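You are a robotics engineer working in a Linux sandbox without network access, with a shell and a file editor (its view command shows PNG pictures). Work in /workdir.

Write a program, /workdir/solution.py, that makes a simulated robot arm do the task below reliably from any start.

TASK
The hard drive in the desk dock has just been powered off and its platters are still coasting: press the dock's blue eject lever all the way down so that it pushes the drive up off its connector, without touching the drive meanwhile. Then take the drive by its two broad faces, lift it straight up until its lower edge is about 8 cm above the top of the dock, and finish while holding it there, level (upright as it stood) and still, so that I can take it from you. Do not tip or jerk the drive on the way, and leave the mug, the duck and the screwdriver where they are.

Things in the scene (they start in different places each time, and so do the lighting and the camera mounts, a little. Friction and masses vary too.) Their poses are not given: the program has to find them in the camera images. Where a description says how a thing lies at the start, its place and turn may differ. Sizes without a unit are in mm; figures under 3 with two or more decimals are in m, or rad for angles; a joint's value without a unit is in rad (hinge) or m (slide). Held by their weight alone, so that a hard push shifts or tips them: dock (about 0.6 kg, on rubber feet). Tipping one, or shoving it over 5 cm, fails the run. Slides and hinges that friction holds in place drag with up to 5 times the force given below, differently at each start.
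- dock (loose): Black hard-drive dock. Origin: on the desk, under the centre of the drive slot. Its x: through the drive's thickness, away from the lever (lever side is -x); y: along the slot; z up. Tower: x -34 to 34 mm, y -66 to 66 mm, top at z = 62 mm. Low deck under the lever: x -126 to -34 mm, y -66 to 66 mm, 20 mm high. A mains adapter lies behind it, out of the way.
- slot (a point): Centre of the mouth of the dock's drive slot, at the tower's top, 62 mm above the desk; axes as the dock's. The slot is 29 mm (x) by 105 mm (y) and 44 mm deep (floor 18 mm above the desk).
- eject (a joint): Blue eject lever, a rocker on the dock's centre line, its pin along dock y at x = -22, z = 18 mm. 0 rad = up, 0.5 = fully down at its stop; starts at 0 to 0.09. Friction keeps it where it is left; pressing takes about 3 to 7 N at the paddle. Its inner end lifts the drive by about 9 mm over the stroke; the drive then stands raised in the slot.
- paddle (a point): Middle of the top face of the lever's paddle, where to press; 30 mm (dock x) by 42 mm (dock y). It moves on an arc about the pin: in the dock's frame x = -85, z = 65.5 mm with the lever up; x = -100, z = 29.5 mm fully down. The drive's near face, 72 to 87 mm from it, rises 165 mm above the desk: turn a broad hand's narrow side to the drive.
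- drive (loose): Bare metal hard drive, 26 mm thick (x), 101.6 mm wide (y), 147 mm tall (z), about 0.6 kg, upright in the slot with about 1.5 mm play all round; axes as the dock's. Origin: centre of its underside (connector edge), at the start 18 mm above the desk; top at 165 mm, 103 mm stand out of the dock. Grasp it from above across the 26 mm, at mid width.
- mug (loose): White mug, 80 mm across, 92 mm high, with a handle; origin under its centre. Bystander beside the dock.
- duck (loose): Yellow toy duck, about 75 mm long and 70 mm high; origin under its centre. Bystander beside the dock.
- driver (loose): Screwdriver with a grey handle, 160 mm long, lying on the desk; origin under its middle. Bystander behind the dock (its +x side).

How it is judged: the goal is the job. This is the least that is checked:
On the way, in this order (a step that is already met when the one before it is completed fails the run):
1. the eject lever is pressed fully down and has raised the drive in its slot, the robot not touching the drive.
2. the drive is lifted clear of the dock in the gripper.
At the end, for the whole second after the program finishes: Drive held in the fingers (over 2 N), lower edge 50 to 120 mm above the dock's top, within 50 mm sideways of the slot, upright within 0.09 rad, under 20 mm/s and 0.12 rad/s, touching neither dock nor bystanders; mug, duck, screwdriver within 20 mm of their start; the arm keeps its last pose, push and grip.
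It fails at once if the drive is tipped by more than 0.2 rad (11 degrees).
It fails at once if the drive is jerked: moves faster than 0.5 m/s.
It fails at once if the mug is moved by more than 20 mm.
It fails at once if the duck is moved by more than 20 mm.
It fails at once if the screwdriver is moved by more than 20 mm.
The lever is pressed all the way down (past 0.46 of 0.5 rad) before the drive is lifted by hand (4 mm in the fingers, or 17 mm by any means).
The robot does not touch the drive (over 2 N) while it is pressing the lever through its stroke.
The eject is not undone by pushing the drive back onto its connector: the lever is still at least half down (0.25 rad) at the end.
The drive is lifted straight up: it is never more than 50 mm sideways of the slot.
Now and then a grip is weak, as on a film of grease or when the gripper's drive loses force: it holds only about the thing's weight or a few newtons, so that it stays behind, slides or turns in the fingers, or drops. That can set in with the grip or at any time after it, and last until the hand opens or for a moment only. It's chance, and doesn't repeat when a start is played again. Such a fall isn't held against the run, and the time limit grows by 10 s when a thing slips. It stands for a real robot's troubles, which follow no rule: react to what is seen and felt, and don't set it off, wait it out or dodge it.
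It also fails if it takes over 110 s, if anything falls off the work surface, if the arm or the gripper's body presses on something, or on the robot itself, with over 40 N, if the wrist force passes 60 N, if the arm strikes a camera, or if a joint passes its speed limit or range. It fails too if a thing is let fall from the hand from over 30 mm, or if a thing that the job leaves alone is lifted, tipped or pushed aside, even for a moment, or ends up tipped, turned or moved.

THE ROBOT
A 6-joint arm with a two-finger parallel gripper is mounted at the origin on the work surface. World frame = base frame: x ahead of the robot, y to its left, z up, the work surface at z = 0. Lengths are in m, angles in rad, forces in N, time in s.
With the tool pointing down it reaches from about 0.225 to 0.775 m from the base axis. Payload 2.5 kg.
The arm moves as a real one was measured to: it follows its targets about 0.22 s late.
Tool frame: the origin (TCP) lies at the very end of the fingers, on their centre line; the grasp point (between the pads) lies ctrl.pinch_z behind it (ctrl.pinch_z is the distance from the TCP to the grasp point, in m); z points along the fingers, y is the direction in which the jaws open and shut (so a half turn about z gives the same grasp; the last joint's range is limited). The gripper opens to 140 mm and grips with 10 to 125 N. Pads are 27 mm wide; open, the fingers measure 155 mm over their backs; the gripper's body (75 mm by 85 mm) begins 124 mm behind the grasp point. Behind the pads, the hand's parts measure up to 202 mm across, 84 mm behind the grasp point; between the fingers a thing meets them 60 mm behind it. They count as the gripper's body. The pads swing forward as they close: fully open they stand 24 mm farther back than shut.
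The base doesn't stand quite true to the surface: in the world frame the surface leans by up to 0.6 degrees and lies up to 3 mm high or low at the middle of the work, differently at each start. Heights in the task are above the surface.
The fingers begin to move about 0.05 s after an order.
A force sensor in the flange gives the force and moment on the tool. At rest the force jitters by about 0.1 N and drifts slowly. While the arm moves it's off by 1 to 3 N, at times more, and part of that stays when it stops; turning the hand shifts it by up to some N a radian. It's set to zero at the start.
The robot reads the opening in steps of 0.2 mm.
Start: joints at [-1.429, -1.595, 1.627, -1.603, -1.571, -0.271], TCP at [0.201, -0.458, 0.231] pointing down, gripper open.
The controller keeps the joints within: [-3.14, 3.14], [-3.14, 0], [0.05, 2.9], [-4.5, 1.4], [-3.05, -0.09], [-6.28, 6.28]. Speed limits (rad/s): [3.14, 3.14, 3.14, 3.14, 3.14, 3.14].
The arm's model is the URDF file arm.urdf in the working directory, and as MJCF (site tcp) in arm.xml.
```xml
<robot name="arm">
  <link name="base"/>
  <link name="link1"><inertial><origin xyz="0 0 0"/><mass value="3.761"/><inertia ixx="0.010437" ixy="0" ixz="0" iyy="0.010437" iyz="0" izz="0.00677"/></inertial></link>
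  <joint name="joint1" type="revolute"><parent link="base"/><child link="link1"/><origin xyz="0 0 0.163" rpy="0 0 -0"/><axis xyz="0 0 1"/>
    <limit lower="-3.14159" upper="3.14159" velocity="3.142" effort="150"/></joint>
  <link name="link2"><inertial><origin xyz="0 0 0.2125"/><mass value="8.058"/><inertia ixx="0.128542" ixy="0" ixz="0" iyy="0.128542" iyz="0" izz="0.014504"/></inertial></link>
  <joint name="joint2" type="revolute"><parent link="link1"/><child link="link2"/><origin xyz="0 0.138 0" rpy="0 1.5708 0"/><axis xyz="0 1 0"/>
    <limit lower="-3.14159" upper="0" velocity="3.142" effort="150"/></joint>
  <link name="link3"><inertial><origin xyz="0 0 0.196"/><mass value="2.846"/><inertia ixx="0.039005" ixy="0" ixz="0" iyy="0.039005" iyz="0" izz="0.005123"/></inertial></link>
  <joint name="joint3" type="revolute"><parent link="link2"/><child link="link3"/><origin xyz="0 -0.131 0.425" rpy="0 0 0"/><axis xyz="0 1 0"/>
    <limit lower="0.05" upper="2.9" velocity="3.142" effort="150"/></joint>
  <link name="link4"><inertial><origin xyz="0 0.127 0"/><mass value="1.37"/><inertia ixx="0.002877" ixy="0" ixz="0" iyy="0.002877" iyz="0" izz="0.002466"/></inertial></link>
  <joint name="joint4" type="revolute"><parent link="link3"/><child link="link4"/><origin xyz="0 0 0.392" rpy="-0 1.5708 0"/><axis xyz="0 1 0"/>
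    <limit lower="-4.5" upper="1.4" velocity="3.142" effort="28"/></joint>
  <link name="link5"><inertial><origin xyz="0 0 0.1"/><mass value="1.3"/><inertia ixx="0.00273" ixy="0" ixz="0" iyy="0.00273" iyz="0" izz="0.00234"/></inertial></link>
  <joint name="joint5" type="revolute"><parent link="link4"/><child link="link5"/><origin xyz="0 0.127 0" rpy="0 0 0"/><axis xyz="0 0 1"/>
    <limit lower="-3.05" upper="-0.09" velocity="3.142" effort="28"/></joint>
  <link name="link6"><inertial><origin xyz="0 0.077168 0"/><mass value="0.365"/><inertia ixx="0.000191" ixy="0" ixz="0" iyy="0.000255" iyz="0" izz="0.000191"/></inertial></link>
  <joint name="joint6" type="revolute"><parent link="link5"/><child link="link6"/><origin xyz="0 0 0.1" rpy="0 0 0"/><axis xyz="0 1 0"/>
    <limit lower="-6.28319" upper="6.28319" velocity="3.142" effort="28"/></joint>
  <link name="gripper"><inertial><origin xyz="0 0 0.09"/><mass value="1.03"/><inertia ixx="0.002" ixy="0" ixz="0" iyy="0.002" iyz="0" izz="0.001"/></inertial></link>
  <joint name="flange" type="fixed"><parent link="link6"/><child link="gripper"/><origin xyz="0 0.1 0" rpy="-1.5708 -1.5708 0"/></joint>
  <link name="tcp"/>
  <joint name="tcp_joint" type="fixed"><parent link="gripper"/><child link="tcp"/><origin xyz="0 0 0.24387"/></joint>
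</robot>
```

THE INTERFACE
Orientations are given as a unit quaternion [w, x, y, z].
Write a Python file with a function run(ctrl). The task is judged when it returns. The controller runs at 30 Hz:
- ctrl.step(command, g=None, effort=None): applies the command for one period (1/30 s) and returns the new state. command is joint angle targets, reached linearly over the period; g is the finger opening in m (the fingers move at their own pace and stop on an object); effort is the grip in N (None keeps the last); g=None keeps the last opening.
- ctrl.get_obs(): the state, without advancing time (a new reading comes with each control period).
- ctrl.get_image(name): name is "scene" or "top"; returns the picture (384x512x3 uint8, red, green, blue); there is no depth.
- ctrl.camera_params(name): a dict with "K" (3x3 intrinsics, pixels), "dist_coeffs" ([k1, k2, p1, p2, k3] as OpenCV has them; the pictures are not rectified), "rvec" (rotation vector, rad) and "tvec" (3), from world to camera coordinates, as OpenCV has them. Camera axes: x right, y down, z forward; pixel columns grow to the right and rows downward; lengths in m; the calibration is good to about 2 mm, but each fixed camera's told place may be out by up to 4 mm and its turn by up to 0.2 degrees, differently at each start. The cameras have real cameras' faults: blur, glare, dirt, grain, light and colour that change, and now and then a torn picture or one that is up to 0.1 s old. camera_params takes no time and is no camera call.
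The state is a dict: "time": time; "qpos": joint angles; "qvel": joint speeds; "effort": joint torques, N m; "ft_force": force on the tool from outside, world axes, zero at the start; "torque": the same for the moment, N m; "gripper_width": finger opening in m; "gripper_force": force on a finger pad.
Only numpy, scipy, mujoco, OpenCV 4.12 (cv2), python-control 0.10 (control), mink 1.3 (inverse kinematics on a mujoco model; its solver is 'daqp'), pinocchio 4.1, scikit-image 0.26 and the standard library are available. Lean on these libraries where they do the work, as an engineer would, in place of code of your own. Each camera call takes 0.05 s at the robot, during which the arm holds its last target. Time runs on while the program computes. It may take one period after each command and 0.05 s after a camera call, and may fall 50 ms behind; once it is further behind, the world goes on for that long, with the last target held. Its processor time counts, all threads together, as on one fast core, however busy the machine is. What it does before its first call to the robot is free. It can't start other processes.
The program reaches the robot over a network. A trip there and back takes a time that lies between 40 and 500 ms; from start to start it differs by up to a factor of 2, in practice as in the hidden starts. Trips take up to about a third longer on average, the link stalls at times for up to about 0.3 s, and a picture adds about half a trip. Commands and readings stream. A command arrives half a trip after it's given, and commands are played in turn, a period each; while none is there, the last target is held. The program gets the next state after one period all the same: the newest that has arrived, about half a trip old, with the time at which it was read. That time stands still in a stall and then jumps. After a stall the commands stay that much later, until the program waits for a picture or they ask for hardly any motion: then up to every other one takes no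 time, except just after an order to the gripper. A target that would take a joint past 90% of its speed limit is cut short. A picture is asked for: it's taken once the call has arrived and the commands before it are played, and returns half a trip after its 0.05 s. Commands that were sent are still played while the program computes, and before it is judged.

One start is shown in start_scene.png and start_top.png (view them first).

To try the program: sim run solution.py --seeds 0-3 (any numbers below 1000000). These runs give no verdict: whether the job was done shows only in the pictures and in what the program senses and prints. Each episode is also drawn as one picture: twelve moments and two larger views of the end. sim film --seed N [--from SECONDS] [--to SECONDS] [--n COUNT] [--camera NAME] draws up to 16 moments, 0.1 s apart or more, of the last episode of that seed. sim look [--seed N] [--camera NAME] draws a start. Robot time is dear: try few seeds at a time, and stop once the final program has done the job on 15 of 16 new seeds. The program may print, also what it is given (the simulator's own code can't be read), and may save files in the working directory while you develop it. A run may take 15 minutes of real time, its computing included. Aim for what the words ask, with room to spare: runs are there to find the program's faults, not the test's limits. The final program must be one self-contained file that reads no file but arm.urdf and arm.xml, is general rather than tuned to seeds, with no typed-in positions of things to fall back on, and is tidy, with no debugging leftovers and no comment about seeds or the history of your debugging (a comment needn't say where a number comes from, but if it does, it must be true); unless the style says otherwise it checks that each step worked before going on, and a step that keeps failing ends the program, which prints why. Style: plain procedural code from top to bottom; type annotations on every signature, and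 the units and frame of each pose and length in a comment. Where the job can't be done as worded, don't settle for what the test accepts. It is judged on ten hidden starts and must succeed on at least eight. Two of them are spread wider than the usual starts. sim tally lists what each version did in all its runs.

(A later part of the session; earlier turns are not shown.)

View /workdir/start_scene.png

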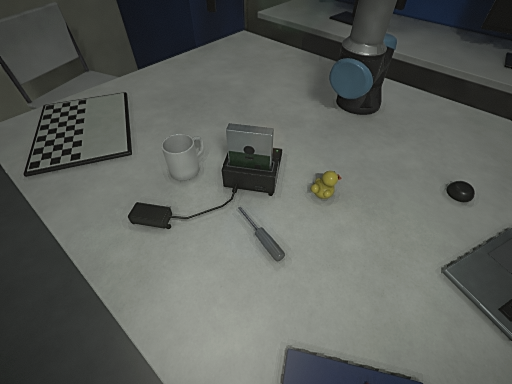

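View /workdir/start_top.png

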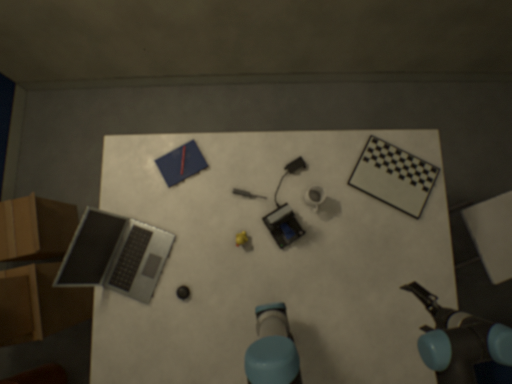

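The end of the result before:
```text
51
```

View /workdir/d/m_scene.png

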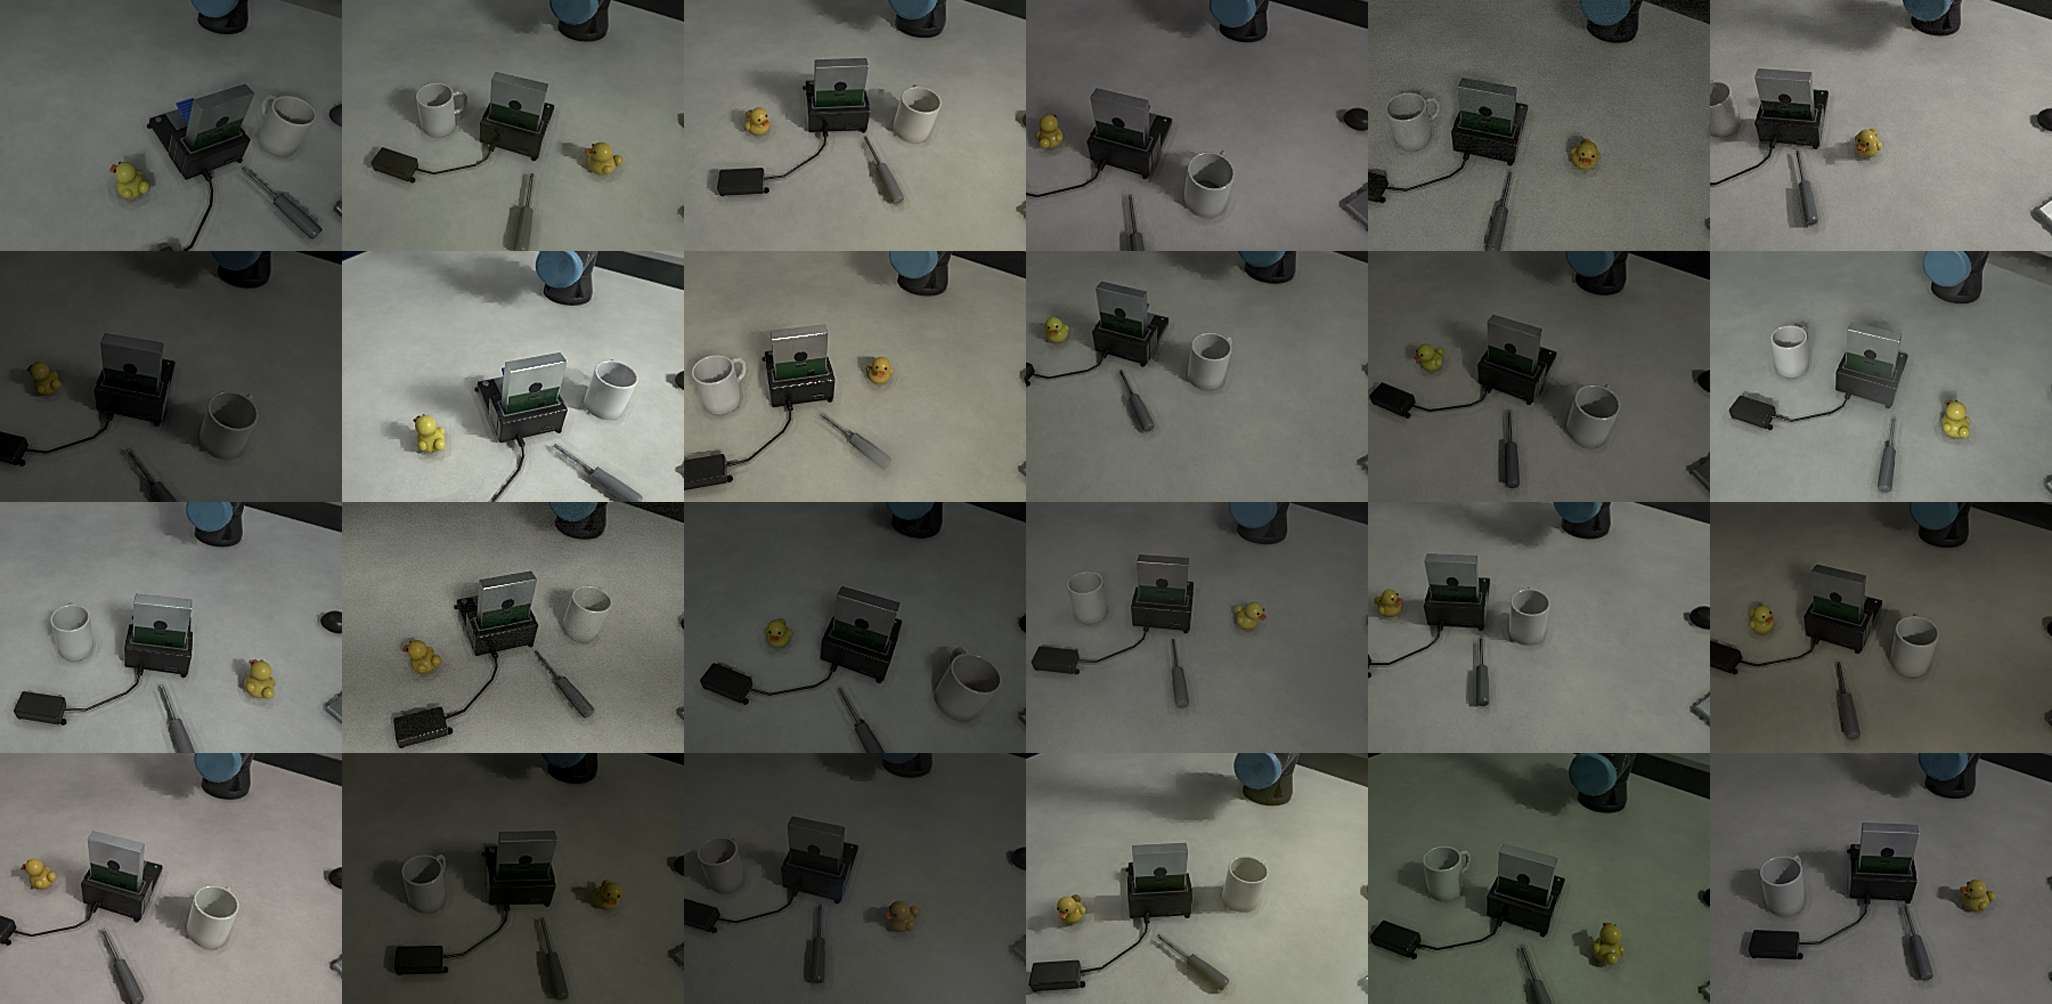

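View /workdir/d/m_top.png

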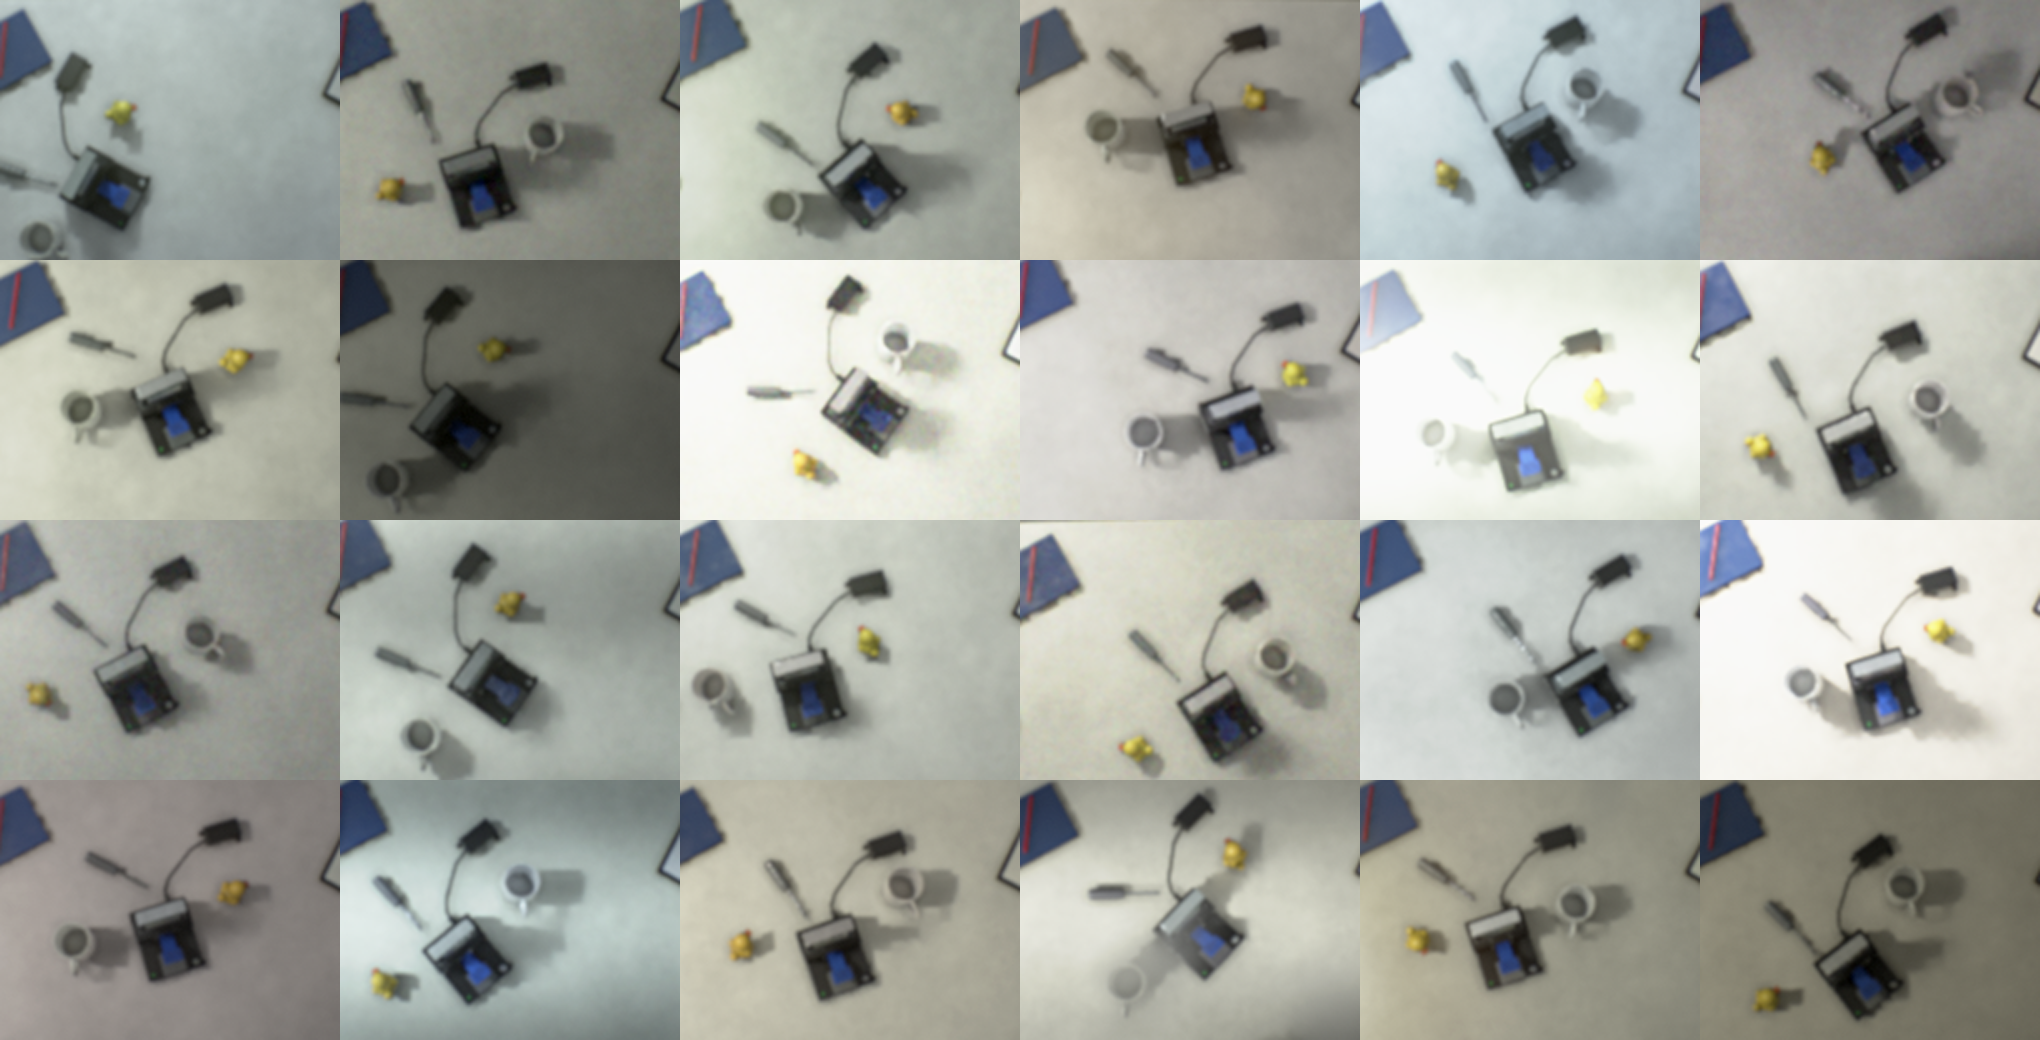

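```bash
cd /workdir; cat > cap.py <<'E'
import numpy as np, pickle, os, time
def run(ctrl):
    o=ctrl.get_obs(); print(o, ctrl.pinch_z, [a for a in dir(ctrl) if not a.startswith('_')])
    D={'cam':{c:ctrl.camera_params(c) for c in ('scene','top')},'scene':[],'top':[]}
    for i in range(3):
        for c in ('scene','top'):
            D[c].append(ctrl.get_image(c))
    print(ctrl.get_obs()['time'], D['cam'])
    pickle.dump(D,open(f'd/cap_{time.time_ns()}.pkl','wb'))
E
time sim run cap.py --seeds 1-1; ls d/*.pkl
```

```text
seed 1: ran (6.72 s)
  peaks (forces smoothed over 0.04 s; joint_speed as a share of its limit): {'wrist_N': 0.03, 'joint_speed': 0.0}
  printed:
    {'time': 0.0, 'qpos': array([-1.429296, -1.5945  ,  1.6272  , -1.6035  , -1.5708  , -0.271296]), 'qvel': array([-6.78809214e-04,  3.75768287e-04, -1.62579948e-03, -1.29533180e-05,
            1.61704797e-03,  1.51390958e-03]), 'effort': array([ 1.99596901e-01, -2.26404617e+01, -2.36982962e+01, -2.65129157e+00,
            3.59367015e-02,  1.54172004e-02]), 'ft_force': array([0., 0., 0.]), 'torque': array([0.00915486, 0.00610289, 0.00344965]), 'gripper_force': 0.0, 'gripper_width': 0.139995} 0.0188 ['MotionError', 'camera_params', 'get_image', 'get_obs', 'pinch_z', 'step']
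    5.1083 {'scene': {'K': array([[281.38666667,   0.        , 259.212     ],
           [  0.        , 281.38666667, 188.05466667],
           [  0.        ,   0.        ,   1.        ]]), 'dist_coeffs': array([0., 0., 0., 0., 0.]), 'rvec': array([ 1.16948543,  2.37898983, -0.92747356]), 'tvec': array([ 0.30379624, -0.31583562,  0.99851475])}, 'top': {'K': array([[265.82857143,   0.        , 260.52857143],
           [  0.        , 265.82857143, 208.41428571],
           [  0.        ,   0.        ,   1.        ]]), 'dist_coeffs': array([-0.0284,  0.    ,  0.    ,  0.    ,  0.    ]), 'rvec': array([ 2.1246991 , -2.16854476,  0.15643735]), 'tvec': array([0.05559803, 0.58409454, 1.14962415])}}
1 run
d/cap_1799223977053227462.pkl

real	0m6.729s
user	0m0.033s
sys	0m0.008s
```

```bash
cd /workdir; cat > cap2.py <<'E'
import pickle, time
def run(ctrl):
    pickle.dump({c:ctrl.camera_params(c) for c in ('scene','top')},open(f'd/cam_{time.time_ns()}.pkl','wb'))
    print(ctrl.camera_params('scene')['tvec'])
E
for s in $(seq 1 24); do sim run cap2.py --seeds $s-$s | head -1; mv d/cam_1*[0-9][0-9][0-9][0-9].pkl d/camp_$s.pkl; done
python - <<E
import pickle,cv2,numpy as np
np.set_printoptions(precision=3,suppress=True)
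for s in range(1,7):
    D=pickle.load(open(f'd/camp_{s}.pkl','rb'))
    for c in D:
        R=cv2.Rodrigues(D[c]['rvec'])[0]; print(s,c,-R.T@D[c]['tvec'],D[c]['K'][0],D[c]['dist_coeffs'])
ims=[]
for s in (1,8,9,2):
    a=cv2.imread(f'd/look_{s}_scene.png')
    x,y={1:(325,195),8:(305,205),9:(252,180),2:(303,180)}[s]
    ims.append(cv2.resize(a[y-50:y+50,x-55:x+55],None,fx=8,fy=8,interpolation=cv2.INTER_CUBIC))
cv2.imwrite('d/z.png',(255*(np.vstack([np.hstack(ims[:2]),np.hstack(ims[2:])])/255)**0.7).astype(np.uint8))
E
```

View /workdir/d/z.png

```text
seed 1: ran (1.3 s)
seed 2: ran (1.3 s)
seed 3: ran (1.3 s)
seed 4: ran (1.3 s)
seed 5: ran (1.3 s)
seed 6: ran (1.3 s)
seed 7: ran (1.3 s)
seed 8: ran (1.3 s)
seed 9: ran (1.3 s)
seed 10: ran (1.3 s)
seed 11: ran (1.3 s)
seed 12: ran (1.3 s)
seed 13: ran (1.3 s)
seed 14: ran (1.3 s)
seed 15: ran (1.3 s)
seed 16: ran (1.3 s)
seed 17: ran (1.3 s)
seed 18: ran (1.3 s)
seed 19: ran (1.3 s)
seed 20: ran (1.3 s)
seed 21: ran (1.3 s)
seed 22: ran (1.3 s)
seed 23: ran (1.3 s)
seed 24: ran (1.3 s)
1 scene [0.911 0.308 0.514] [281.387   0.    259.212] [0. 0. 0. 0. 0.]
1 top [0.413 0.046 1.222] [265.829   0.    260.529] [-0.028  0.     0.     0.     0.   ]
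2 scene [0.923 0.335 0.541] [281.387   0.    259.212] [0. 0. 0. 0. 0.]
2 top [0.411 0.055 1.224] [265.829   0.    260.529] [-0.028  0.     0.     0.     0.   ]
3 scene [0.917 0.319 0.543] [281.387   0.    259.212] [0. 0. 0. 0. 0.]
3 top [0.415 0.044 1.22 ] [265.829   0.    260.529] [-0.028  0.     0.     0.     0.   ]
4 scene [0.923 0.348 0.54 ] [281.387   0.    259.212] [0. 0. 0. 0. 0.]
4 top [0.413 0.036 1.227] [265.829   0.    260.529] [-0.028  0.     0.     0.     0.   ]
5 scene [0.91  0.314 0.542] [281.387   0.    259.212] [0. 0. 0. 0. 0.]
5 top [0.414 0.047 1.21 ] [265.829   0.    260.529] [-0.028  0.     0.     0.     0.   ]
6 scene [0.91  0.322 0.546] [281.387   0.    259.212] [0. 0. 0. 0. 0.]
6 top [0.45  0.029 1.215] [265.829   0.    260.529] [-0.028  0.     0.     0.     0.   ]
```

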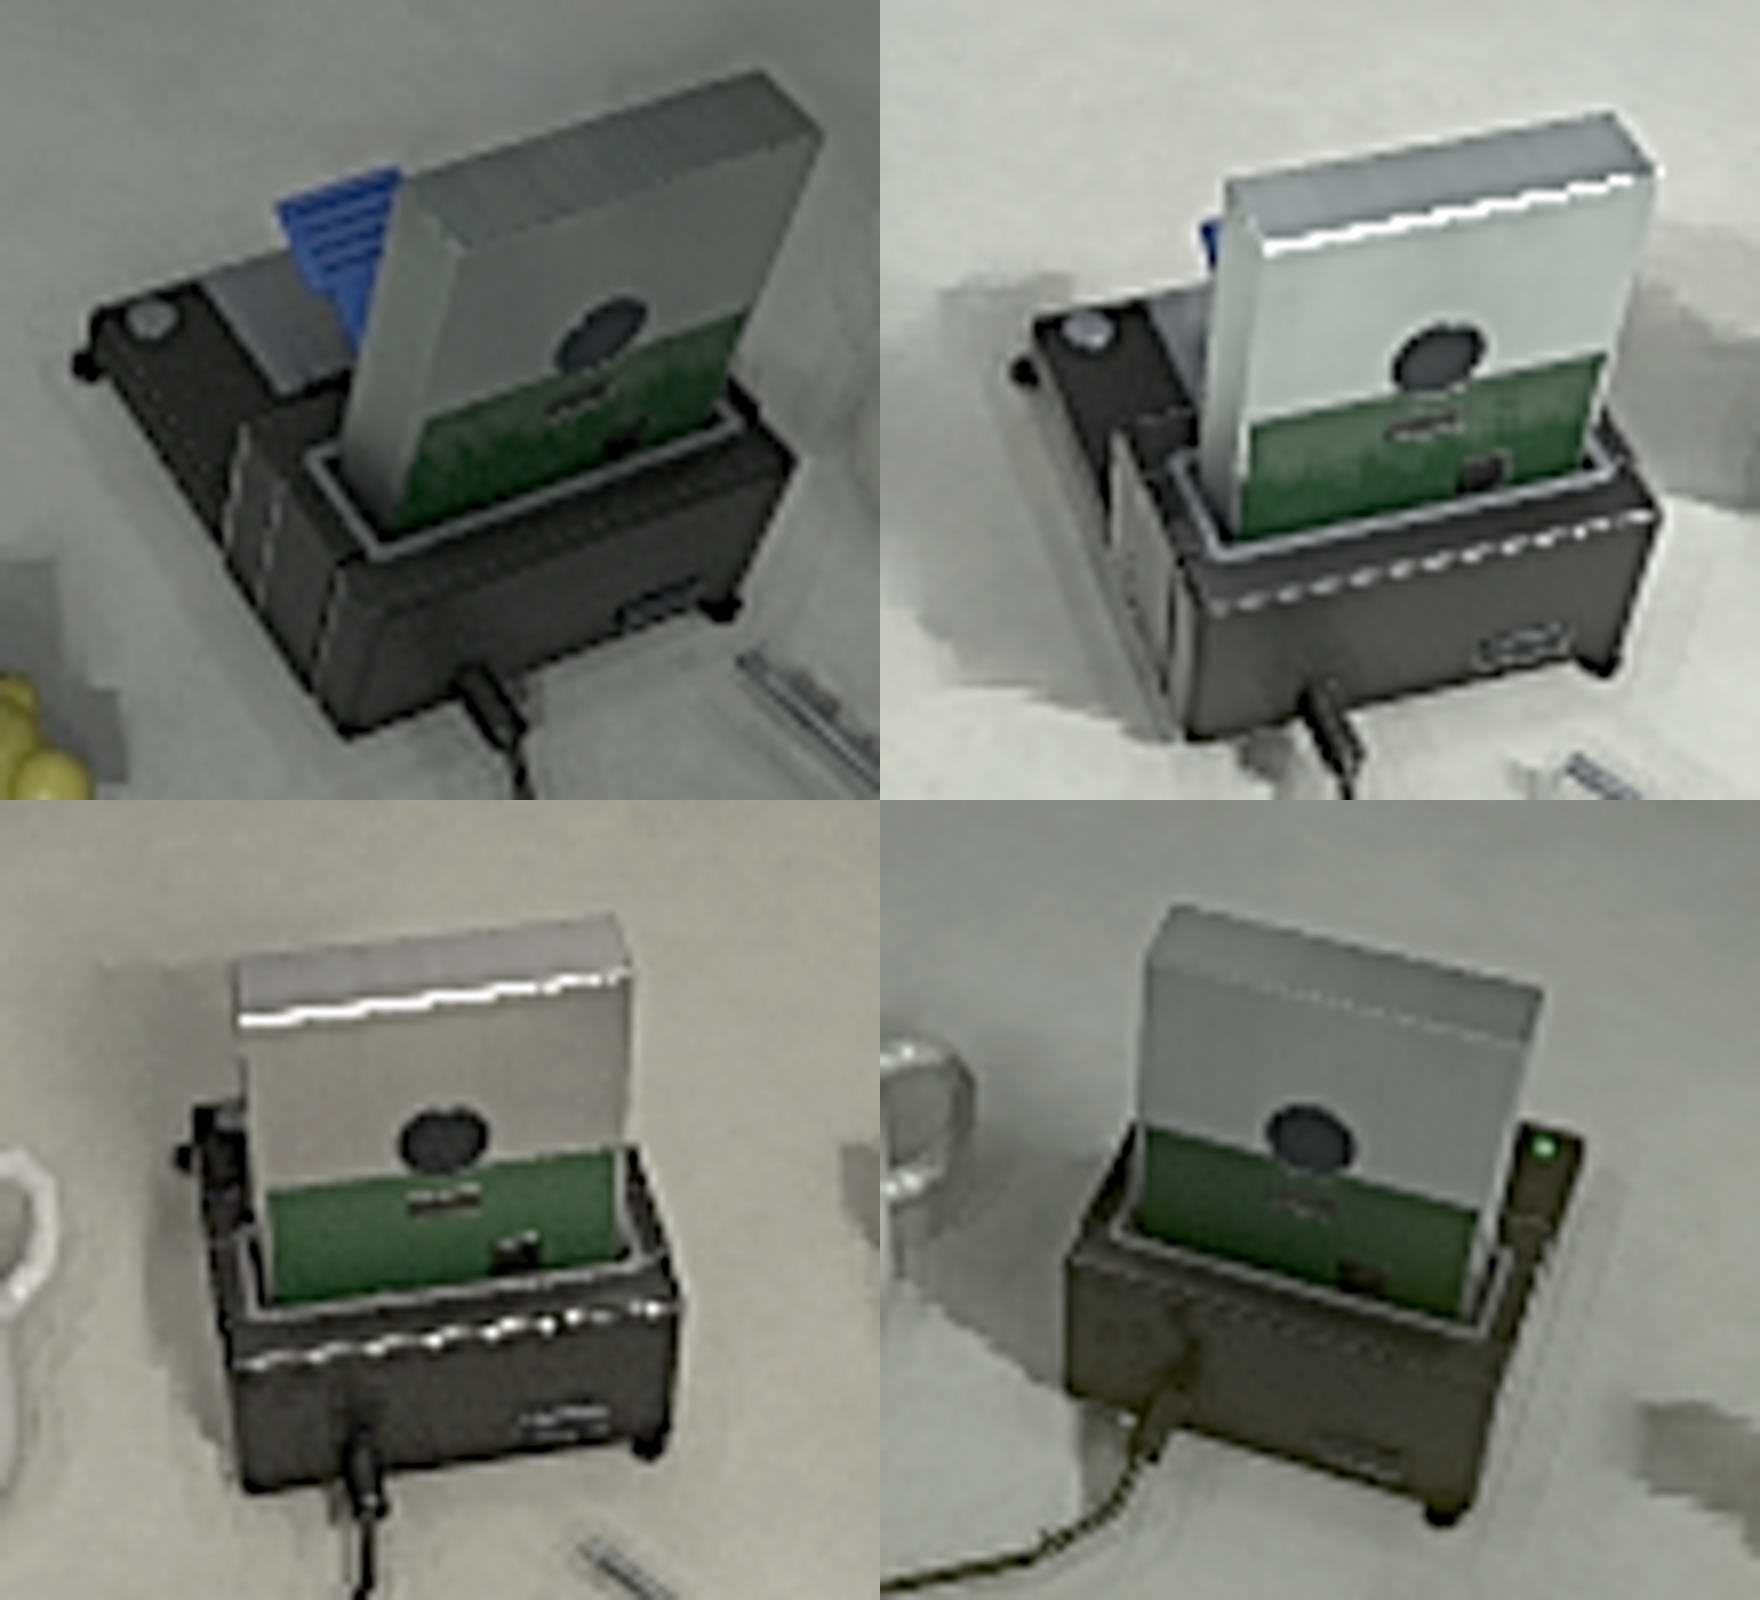

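```bash
cd /workdir; cat > per.py <<'E'
import cv2, numpy as np, pickle, time
from scipy import ndimage, optimize
from scipy.spatial.transform import Rotation
DECK=np.array([[-.126,-.066,0],[-.034,.066,.020]])
TOWER=np.array([[-.034,-.066,0],[.034,.066,.062]])
DRIVE=np.array([[-.013,-.0508,.018],[.013,.0508,.165]])
def rz(a): return np.array([[np.cos(a),-np.sin(a),0],[np.sin(a),np.cos(a),0],[0,0,1]])
def project(cam,P):
    R=cv2.Rodrigues(cam['rvec'])[0]; c=P@R.T+cam['tvec']; x=c[...,:2]/c[...,2:]
    r2=(x**2).sum(-1,keepdims=True); x=x*(1+cam['dist_coeffs'][0]*r2)
    return x*np.diag(cam['K'])[:2]+cam['K'][:2,2]
def coarse(img,cam):
    st=.005; xs=np.arange(.15,.9,st); ys=np.arange(-.5,.5,st)
    X,Y=np.meshgrid(xs,ys); uv=project(cam,np.dstack([X,Y,X*0+.04])).astype(np.float32)
    v=cv2.remap(img.astype(np.float32),uv,None,cv2.INTER_LINEAR)
    g=v.mean(2); b=v[...,2]-v[...,:2].mean(2)
    o=np.arange(-24,25)*st; U,V=np.meshgrid(o,o); best=(-9,)
    for yaw in np.radians(np.arange(-180,180,5)):
        x=np.cos(yaw)*U+np.sin(yaw)*V-.046; y=abs(-np.sin(yaw)*U+np.cos(yaw)*V)
        tg=1.-((abs(x+.046)<.08)&(y<.066))+.6*((abs(x-.005)<.015)&(y<.055))
        tb=1.*((abs(x+.075)<.025)&(y<.019))
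        s=sum(cv2.matchTemplate(a,cv2.GaussianBlur(t.astype(np.float32),(0,0),1),cv2.TM_CCOEFF_NORMED) for a,t in((g,tg),(b,tb)))
        _,m,_,(i,j)=cv2.minMaxLoc(s)
        if m>best[0]: best=(m,np.array([xs[i+24]+.046*np.cos(yaw),ys[j+24]+.046*np.sin(yaw),0,yaw]))
    return best
def box_edges(b):
    E=[]
    for ax in range(3):
        o=[k for k in range(3) if k!=ax]
        for i in (0,1):
            for j in (0,1):
                e=b.copy(); e[:,o[0]]=b[i,o[0]]; e[:,o[1]]=b[j,o[1]]; E.append(e)
    return E
def visible(P,eye,boxes):
    ok=np.ones(P.shape[:-1],bool); d=eye-P; d/=np.linalg.norm(d,axis=-1,keepdims=True)
    for b in boxes:
        t0=(b[0]-P)/d; t1=(b[1]-P)/d
        ok&=~(np.minimum(t0,t1).max(-1).clip(0)+.001<np.maximum(t0,t1).min(-1))
    return ok
def segments(edges,boxes,cam,pose):
    R=cv2.Rodrigues(cam['rvec'])[0]; eye=(-R.T@cam['tvec']-pose[:3])@rz(pose[3]); S=[]
    for a,b in edges:
        n=max(1,round(np.linalg.norm(b-a)/.025)); t=(np.arange(n*8)+.5)/(n*8)
        S+=list((a+t[:,None]*(b-a)).reshape(n,8,3))
    S=np.array(S); return S[visible(S,eye,boxes).all(1)]
def grad(img,sig):
    f=np.log(img.astype(np.float32)+12); f=cv2.GaussianBlur(f,(0,0),sig)
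    return np.dstack([cv2.Sobel(f,-1,1,0,ksize=1)/2,cv2.Sobel(f,-1,0,1,ksize=1)/2])
def score(G,cam,S,pose):
    uv=project(cam,S@rz(pose[3]).T+pose[:3]); d=uv[:,-1]-uv[:,0]; L=np.linalg.norm(d,axis=1); d/=L[:,None]
    g=np.stack([ndimage.map_coordinates(G[...,k],[uv[...,1],uv[...,0]],order=1) for k in range(6)],-1).mean(1)
    m=np.linalg.norm(g[:,:3]*d[:,1:]-g[:,3:]*d[:,:1],axis=1)
    return (np.log1p(m/.1)*L).sum()/L.sum()
EDGES=[e for e in box_edges(DECK) if e[:,0].min()<-.1]+box_edges(TOWER)+box_edges(DRIVE)
def fit(img,cam,pose,sigs,edges=EDGES):
    pose=pose.copy()
    for s in sigs:
        G=grad(img,s); S=segments(edges,[DECK,TOWER,DRIVE],cam,pose); sc=np.array([.001,.001,.02])*s
        r=optimize.minimize(lambda p:-score(G,cam,S,pose+np.insert(p*sc,2,0)),np.zeros(3),method='Nelder-Mead',options=dict(initial_simplex=np.vstack([np.zeros(3),2*np.eye(3)]),xatol=.05,fatol=1e-4))
        pose+=np.insert(r.x*sc,2,0)
    return pose,-r.fun
def load(s):
    return pickle.load(open(f'd/camp_{s}.pkl','rb')),{c:cv2.imread(f'd/look_{s}_{c}.png')[...,::-1].copy() for c in('scene','top')}
def overlay(img,cam,pose,k=5,h=45,edges=EDGES):
    c=project(cam,np.array([-.02,0,.07])@rz(pose[3]).T+pose[:3]).astype(int)-h
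    z=cv2.resize(img[c[1]:c[1]+2*h,c[0]:c[0]+2*h,::-1],None,fx=k,fy=k,interpolation=cv2.INTER_CUBIC); z=(255*(z/z.max())**.7).astype(np.uint8)
    for p in project(cam,segments(edges,[DECK,TOWER,DRIVE],cam,pose).reshape(-1,3)@rz(pose[3]).T+pose[:3]):
        cv2.circle(z,tuple(np.round((p-c+.5)*k-.5).astype(int)),1,(0,0,255),-1)
    return z
if __name__=='__main__':
    np.set_printoptions(precision=4,suppress=True); O=[];PP={}
    for s in range(1,25):
        C,I=load(s); t=time.time(); m,p=coarse(I['top'],C['top'])
        pt,a=fit(I['top'],C['top'],p,(1.5,.8)); ps,b=fit(I['scene'],C['scene'],pt,(3,1.5,.7))
        print(s,round(m,2),p,(pt-p)*[1e3,1e3,1,57.3],(ps-pt)*[1e3,1e3,1,57.3],round(a,2),round(b,2),round(time.time()-t,2))
        O.append(overlay(I['scene'],C['scene'],ps,4,42)); PP[s]=ps
    pickle.dump(PP,open('d/poses.pkl','wb'))
    cv2.imwrite('d/z.png',np.vstack([np.hstack(O[i*6:i*6+6]) for i in range(4)]))
E
python per.py
```

View /workdir/d/z.png

```text
1 1.74 [0.498  0.2148 0.     1.0472] [-0.1921 -4.6659  0.     -0.6555] [ 5.8423 -5.6198  0.      2.8045] 1.06 1.29 0.17
2 1.78 [0.5232 0.1007 0.     0.3491] [ 3.2731  0.3307  0.     -0.5382] [-8.1337  3.2959  0.      0.17  ] 1.2 1.55 0.16
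3 1.68 [0.5002 0.0396 0.     0.6981] [-2.5669  2.4772  0.      2.7271] [ 2.2102  4.0517  0.     -0.9414] 1.31 1.74 0.16
4 1.67 [0.6267 0.0544 0.     0.4363] [ -3.6678 -12.3236   0.      -6.0409] [-5.9951 -5.0251  0.     -0.7598] 1.1 1.32 0.15
5 1.62 [0.5948 0.028  0.     0.5236] [ 1.8239  1.9007  0.     -1.0997] [-0.8771 -3.5597  0.     -0.4892] 1.18 1.64 0.14
6 1.78 [ 0.6148 -0.037   0.      0.5236] [-5.7194  2.6819  0.      4.2693] [ 1.7223 -2.181   0.     -2.2377] 1.34 1.48 0.15
7 1.68 [0.5998 0.063  0.     0.5236] [-3.599 -6.245  0.    -4.294] [-7.3613  1.0673  0.     -1.1544] 1.15 1.53 0.16
8 1.68 [0.5414 0.1627 0.     0.9599] [-0.1147 -2.5238  0.     -1.4538] [ 4.7885  2.9054  0.     -1.1865] 1.13 1.45 0.16
9 1.69 [0.5946 0.0202 0.     0.8727] [-2.9829  3.7225  0.      3.7142] [-3.7094  3.9055  0.     -1.6078] 1.3 1.63 0.15
10 1.65 [ 0.5398 -0.067   0.      0.5236] [  3.8128 -11.0066   0.      -8.1422] [-2.9606  1.1716  0.     -0.0762] 1.37 1.44 0.16
11 1.79 [0.5132 0.0657 0.     0.3491] [-3.5582 -4.3883  0.     -2.9617] [ 7.2328  1.0134  0.     -0.9831] 0.93 1.38 0.16
12 1.71 [ 0.3783  0.0056  0.     -2.7053] [ 7.7803  6.2022  0.     -2.0294] [53.8357 20.2181  0.     -0.1078] 0.98 0.64 0.18
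13 1.72 [0.5548 0.128  0.     0.5236] [ 1.8772 -3.3268  0.     -3.1457] [-6.2782 -1.2578  0.     -0.4558] 1.12 1.46 0.15
14 1.75 [0.5314 0.0877 0.     0.9599] [1.3007 3.7422 0.     1.8719] [ 1.0521 -1.5684  0.     -0.8609] 1.26 1.65 0.15
15 1.64 [0.5382 0.1507 0.     0.3491] [ 3.4205 -4.183   0.     -2.7599] [ 2.1071 -2.4667  0.     -0.3619] 1.09 1.68 0.16
16 1.65 [ 0.3823 -0.0864  0.     -2.5307] [ 5.8106 11.6662  0.     -4.5904] [55.1967 35.6909  0.      0.9543] 1.0 0.85 0.2
17 1.6 [ 0.5377 -0.0536  0.      0.6109] [ 2.959  -5.1648  0.     -2.8269] [ 6.6499 -2.8096  0.      0.1976] 1.39 1.43 0.16
18 1.72 [0.5382 0.0257 0.     0.3491] [-2.1174 -2.5044  0.     -1.2047] [ 0.6946 -0.9729  0.     -0.2101] 1.18 1.47 0.16
19 1.72 [0.5994 0.0319 0.     0.2618] [-8.4128  1.3382  0.      2.4547] [-6.6372 -0.7875  0.     -0.8194] 1.18 1.47 0.16
20 1.77 [0.5152 0.1296 0.     0.6981] [0.3583 0.7909 0.     1.2602] [-1.7016 -2.138   0.     -2.3168] 1.27 1.45 0.15
21 1.76 [0.5582 0.0607 0.     0.3491] [-1.5574 -1.3191  0.     -0.1907] [-8.5409 -7.0371  0.     -1.2437] 1.29 1.3 0.16
22 1.7 [0.5825 0.0475 0.     0.7854] [-4.6316  1.7151  0.      2.1702] [-0.3792  4.9323  0.     -1.7003] 0.96 1.32 0.15
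23 1.69 [0.5482 0.0957 0.     0.3491] [-9.3121 -0.2367  0.      1.8298] [-0.3058  1.4127  0.     -1.9587] 1.21 1.67 0.15
24 1.67 [0.4952 0.0996 0.     0.6981] [-1.4444 -2.6042  0.     -1.0798] [ 4.5398 -0.9407  0.     -1.1257] 1.46 1.54 0.14
```

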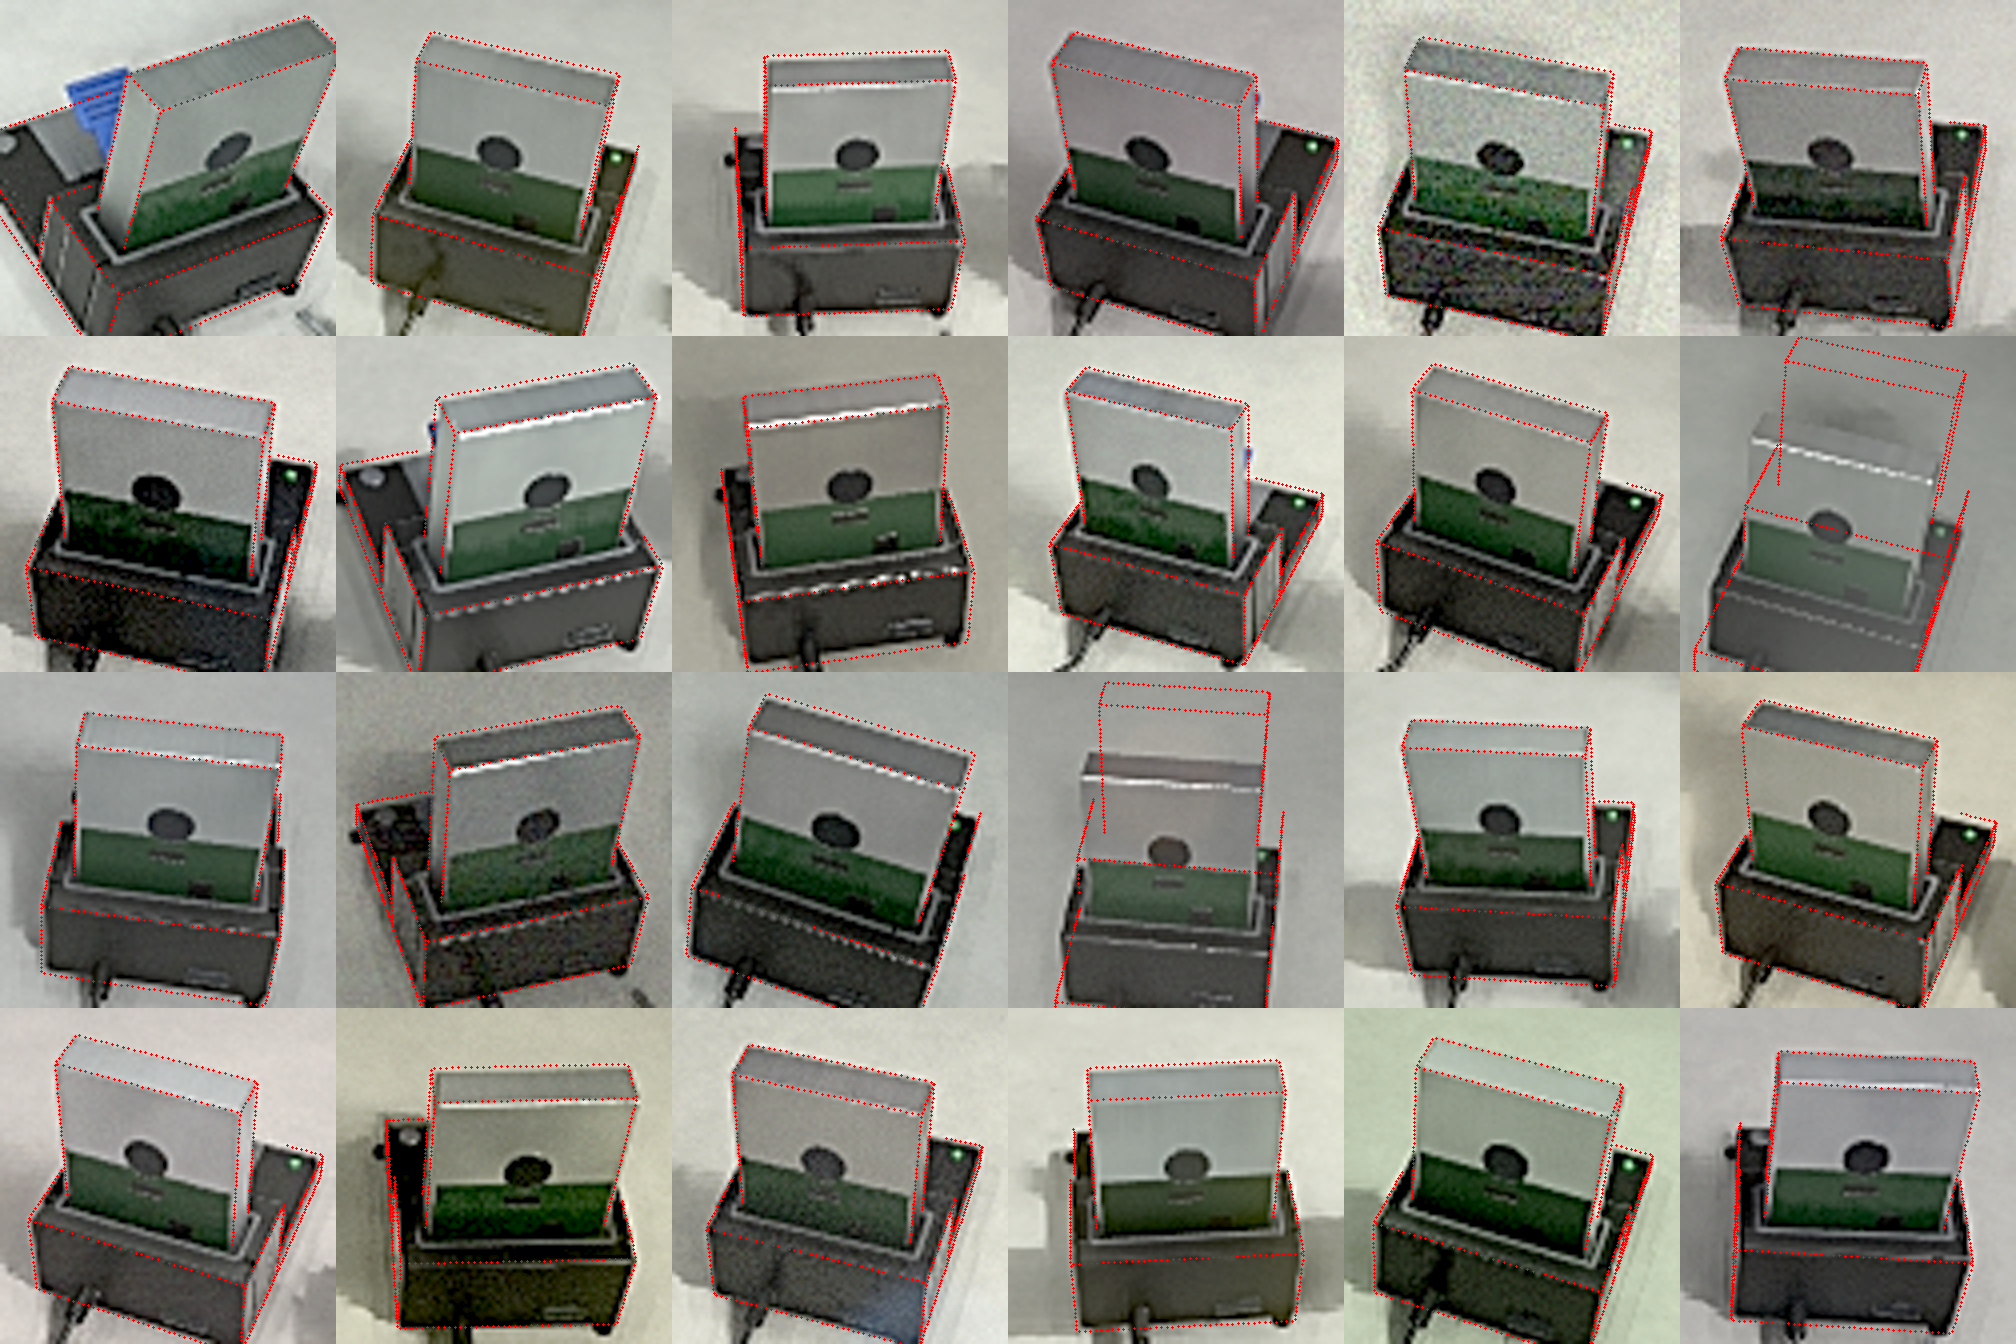

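```bash
cd /workdir; cat > rect.py <<'E'
from per import *
import matplotlib; matplotlib.use('Agg'); import matplotlib.pyplot as plt
PP=pickle.load(open('d/poses.pkl','rb')); good=[s for s in PP if s not in(12,16)]
fig,ax=plt.subplots(2,3,figsize=(21,14)); ax=ax.ravel()
def face(a,cam,f,ur,vr,seeds,title):
    U,V=np.meshgrid(np.arange(*ur,.5),np.arange(*vr,.5)); P=np.dstack(f(U,V))/1e3; acc=0
    for s in seeds:
        C,I=load(s); p=PP[s]
        if cam=='top': p=fit(I['top'],C['top'],p,(1.5,.8))[0]
        uv=project(C[cam],P@rz(p[3]).T+p[:3]).astype(np.float32); v=cv2.remap(I[cam].astype(np.float32),uv,None,cv2.INTER_CUBIC); acc=acc+v/v.mean()
    a.imshow((acc/acc.max()).clip(0,1)**.7,origin='lower',extent=[*ur,*vr]); a.set_title(title); a.set_xticks(np.arange(ur[0],ur[1],10)); a.set_yticks(np.arange(vr[0],vr[1],10)); a.grid(alpha=.2)
face(ax[0],'scene',lambda u,v:(u*0+13,u,v),(-70,70),(50,180),good,'drive face')
face(ax[1],'scene',lambda u,v:(u*0+34,u,v),(-80,80),(-20,80),good,'tower face')
face(ax[2],'scene',lambda u,v:(-v,u,u*0+62),(-80,80),(-50,50),good,'tower top')
face(ax[3],'scene',lambda u,v:(-v,u,u*0+165),(-80,80),(-50,50),good,'drive top')
face(ax[4],'top',lambda u,v:(v,-u,u*0+62),(-90,90),(-150,60),good,'top z62')
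face(ax[5],'scene',lambda u,v:(v,-u,u*0+65),(-60,60),(-130,0),[1],'lever')
plt.tight_layout(); plt.savefig('d/z.png',dpi=90)
E
python rect.py
```

View /workdir/d/z.png

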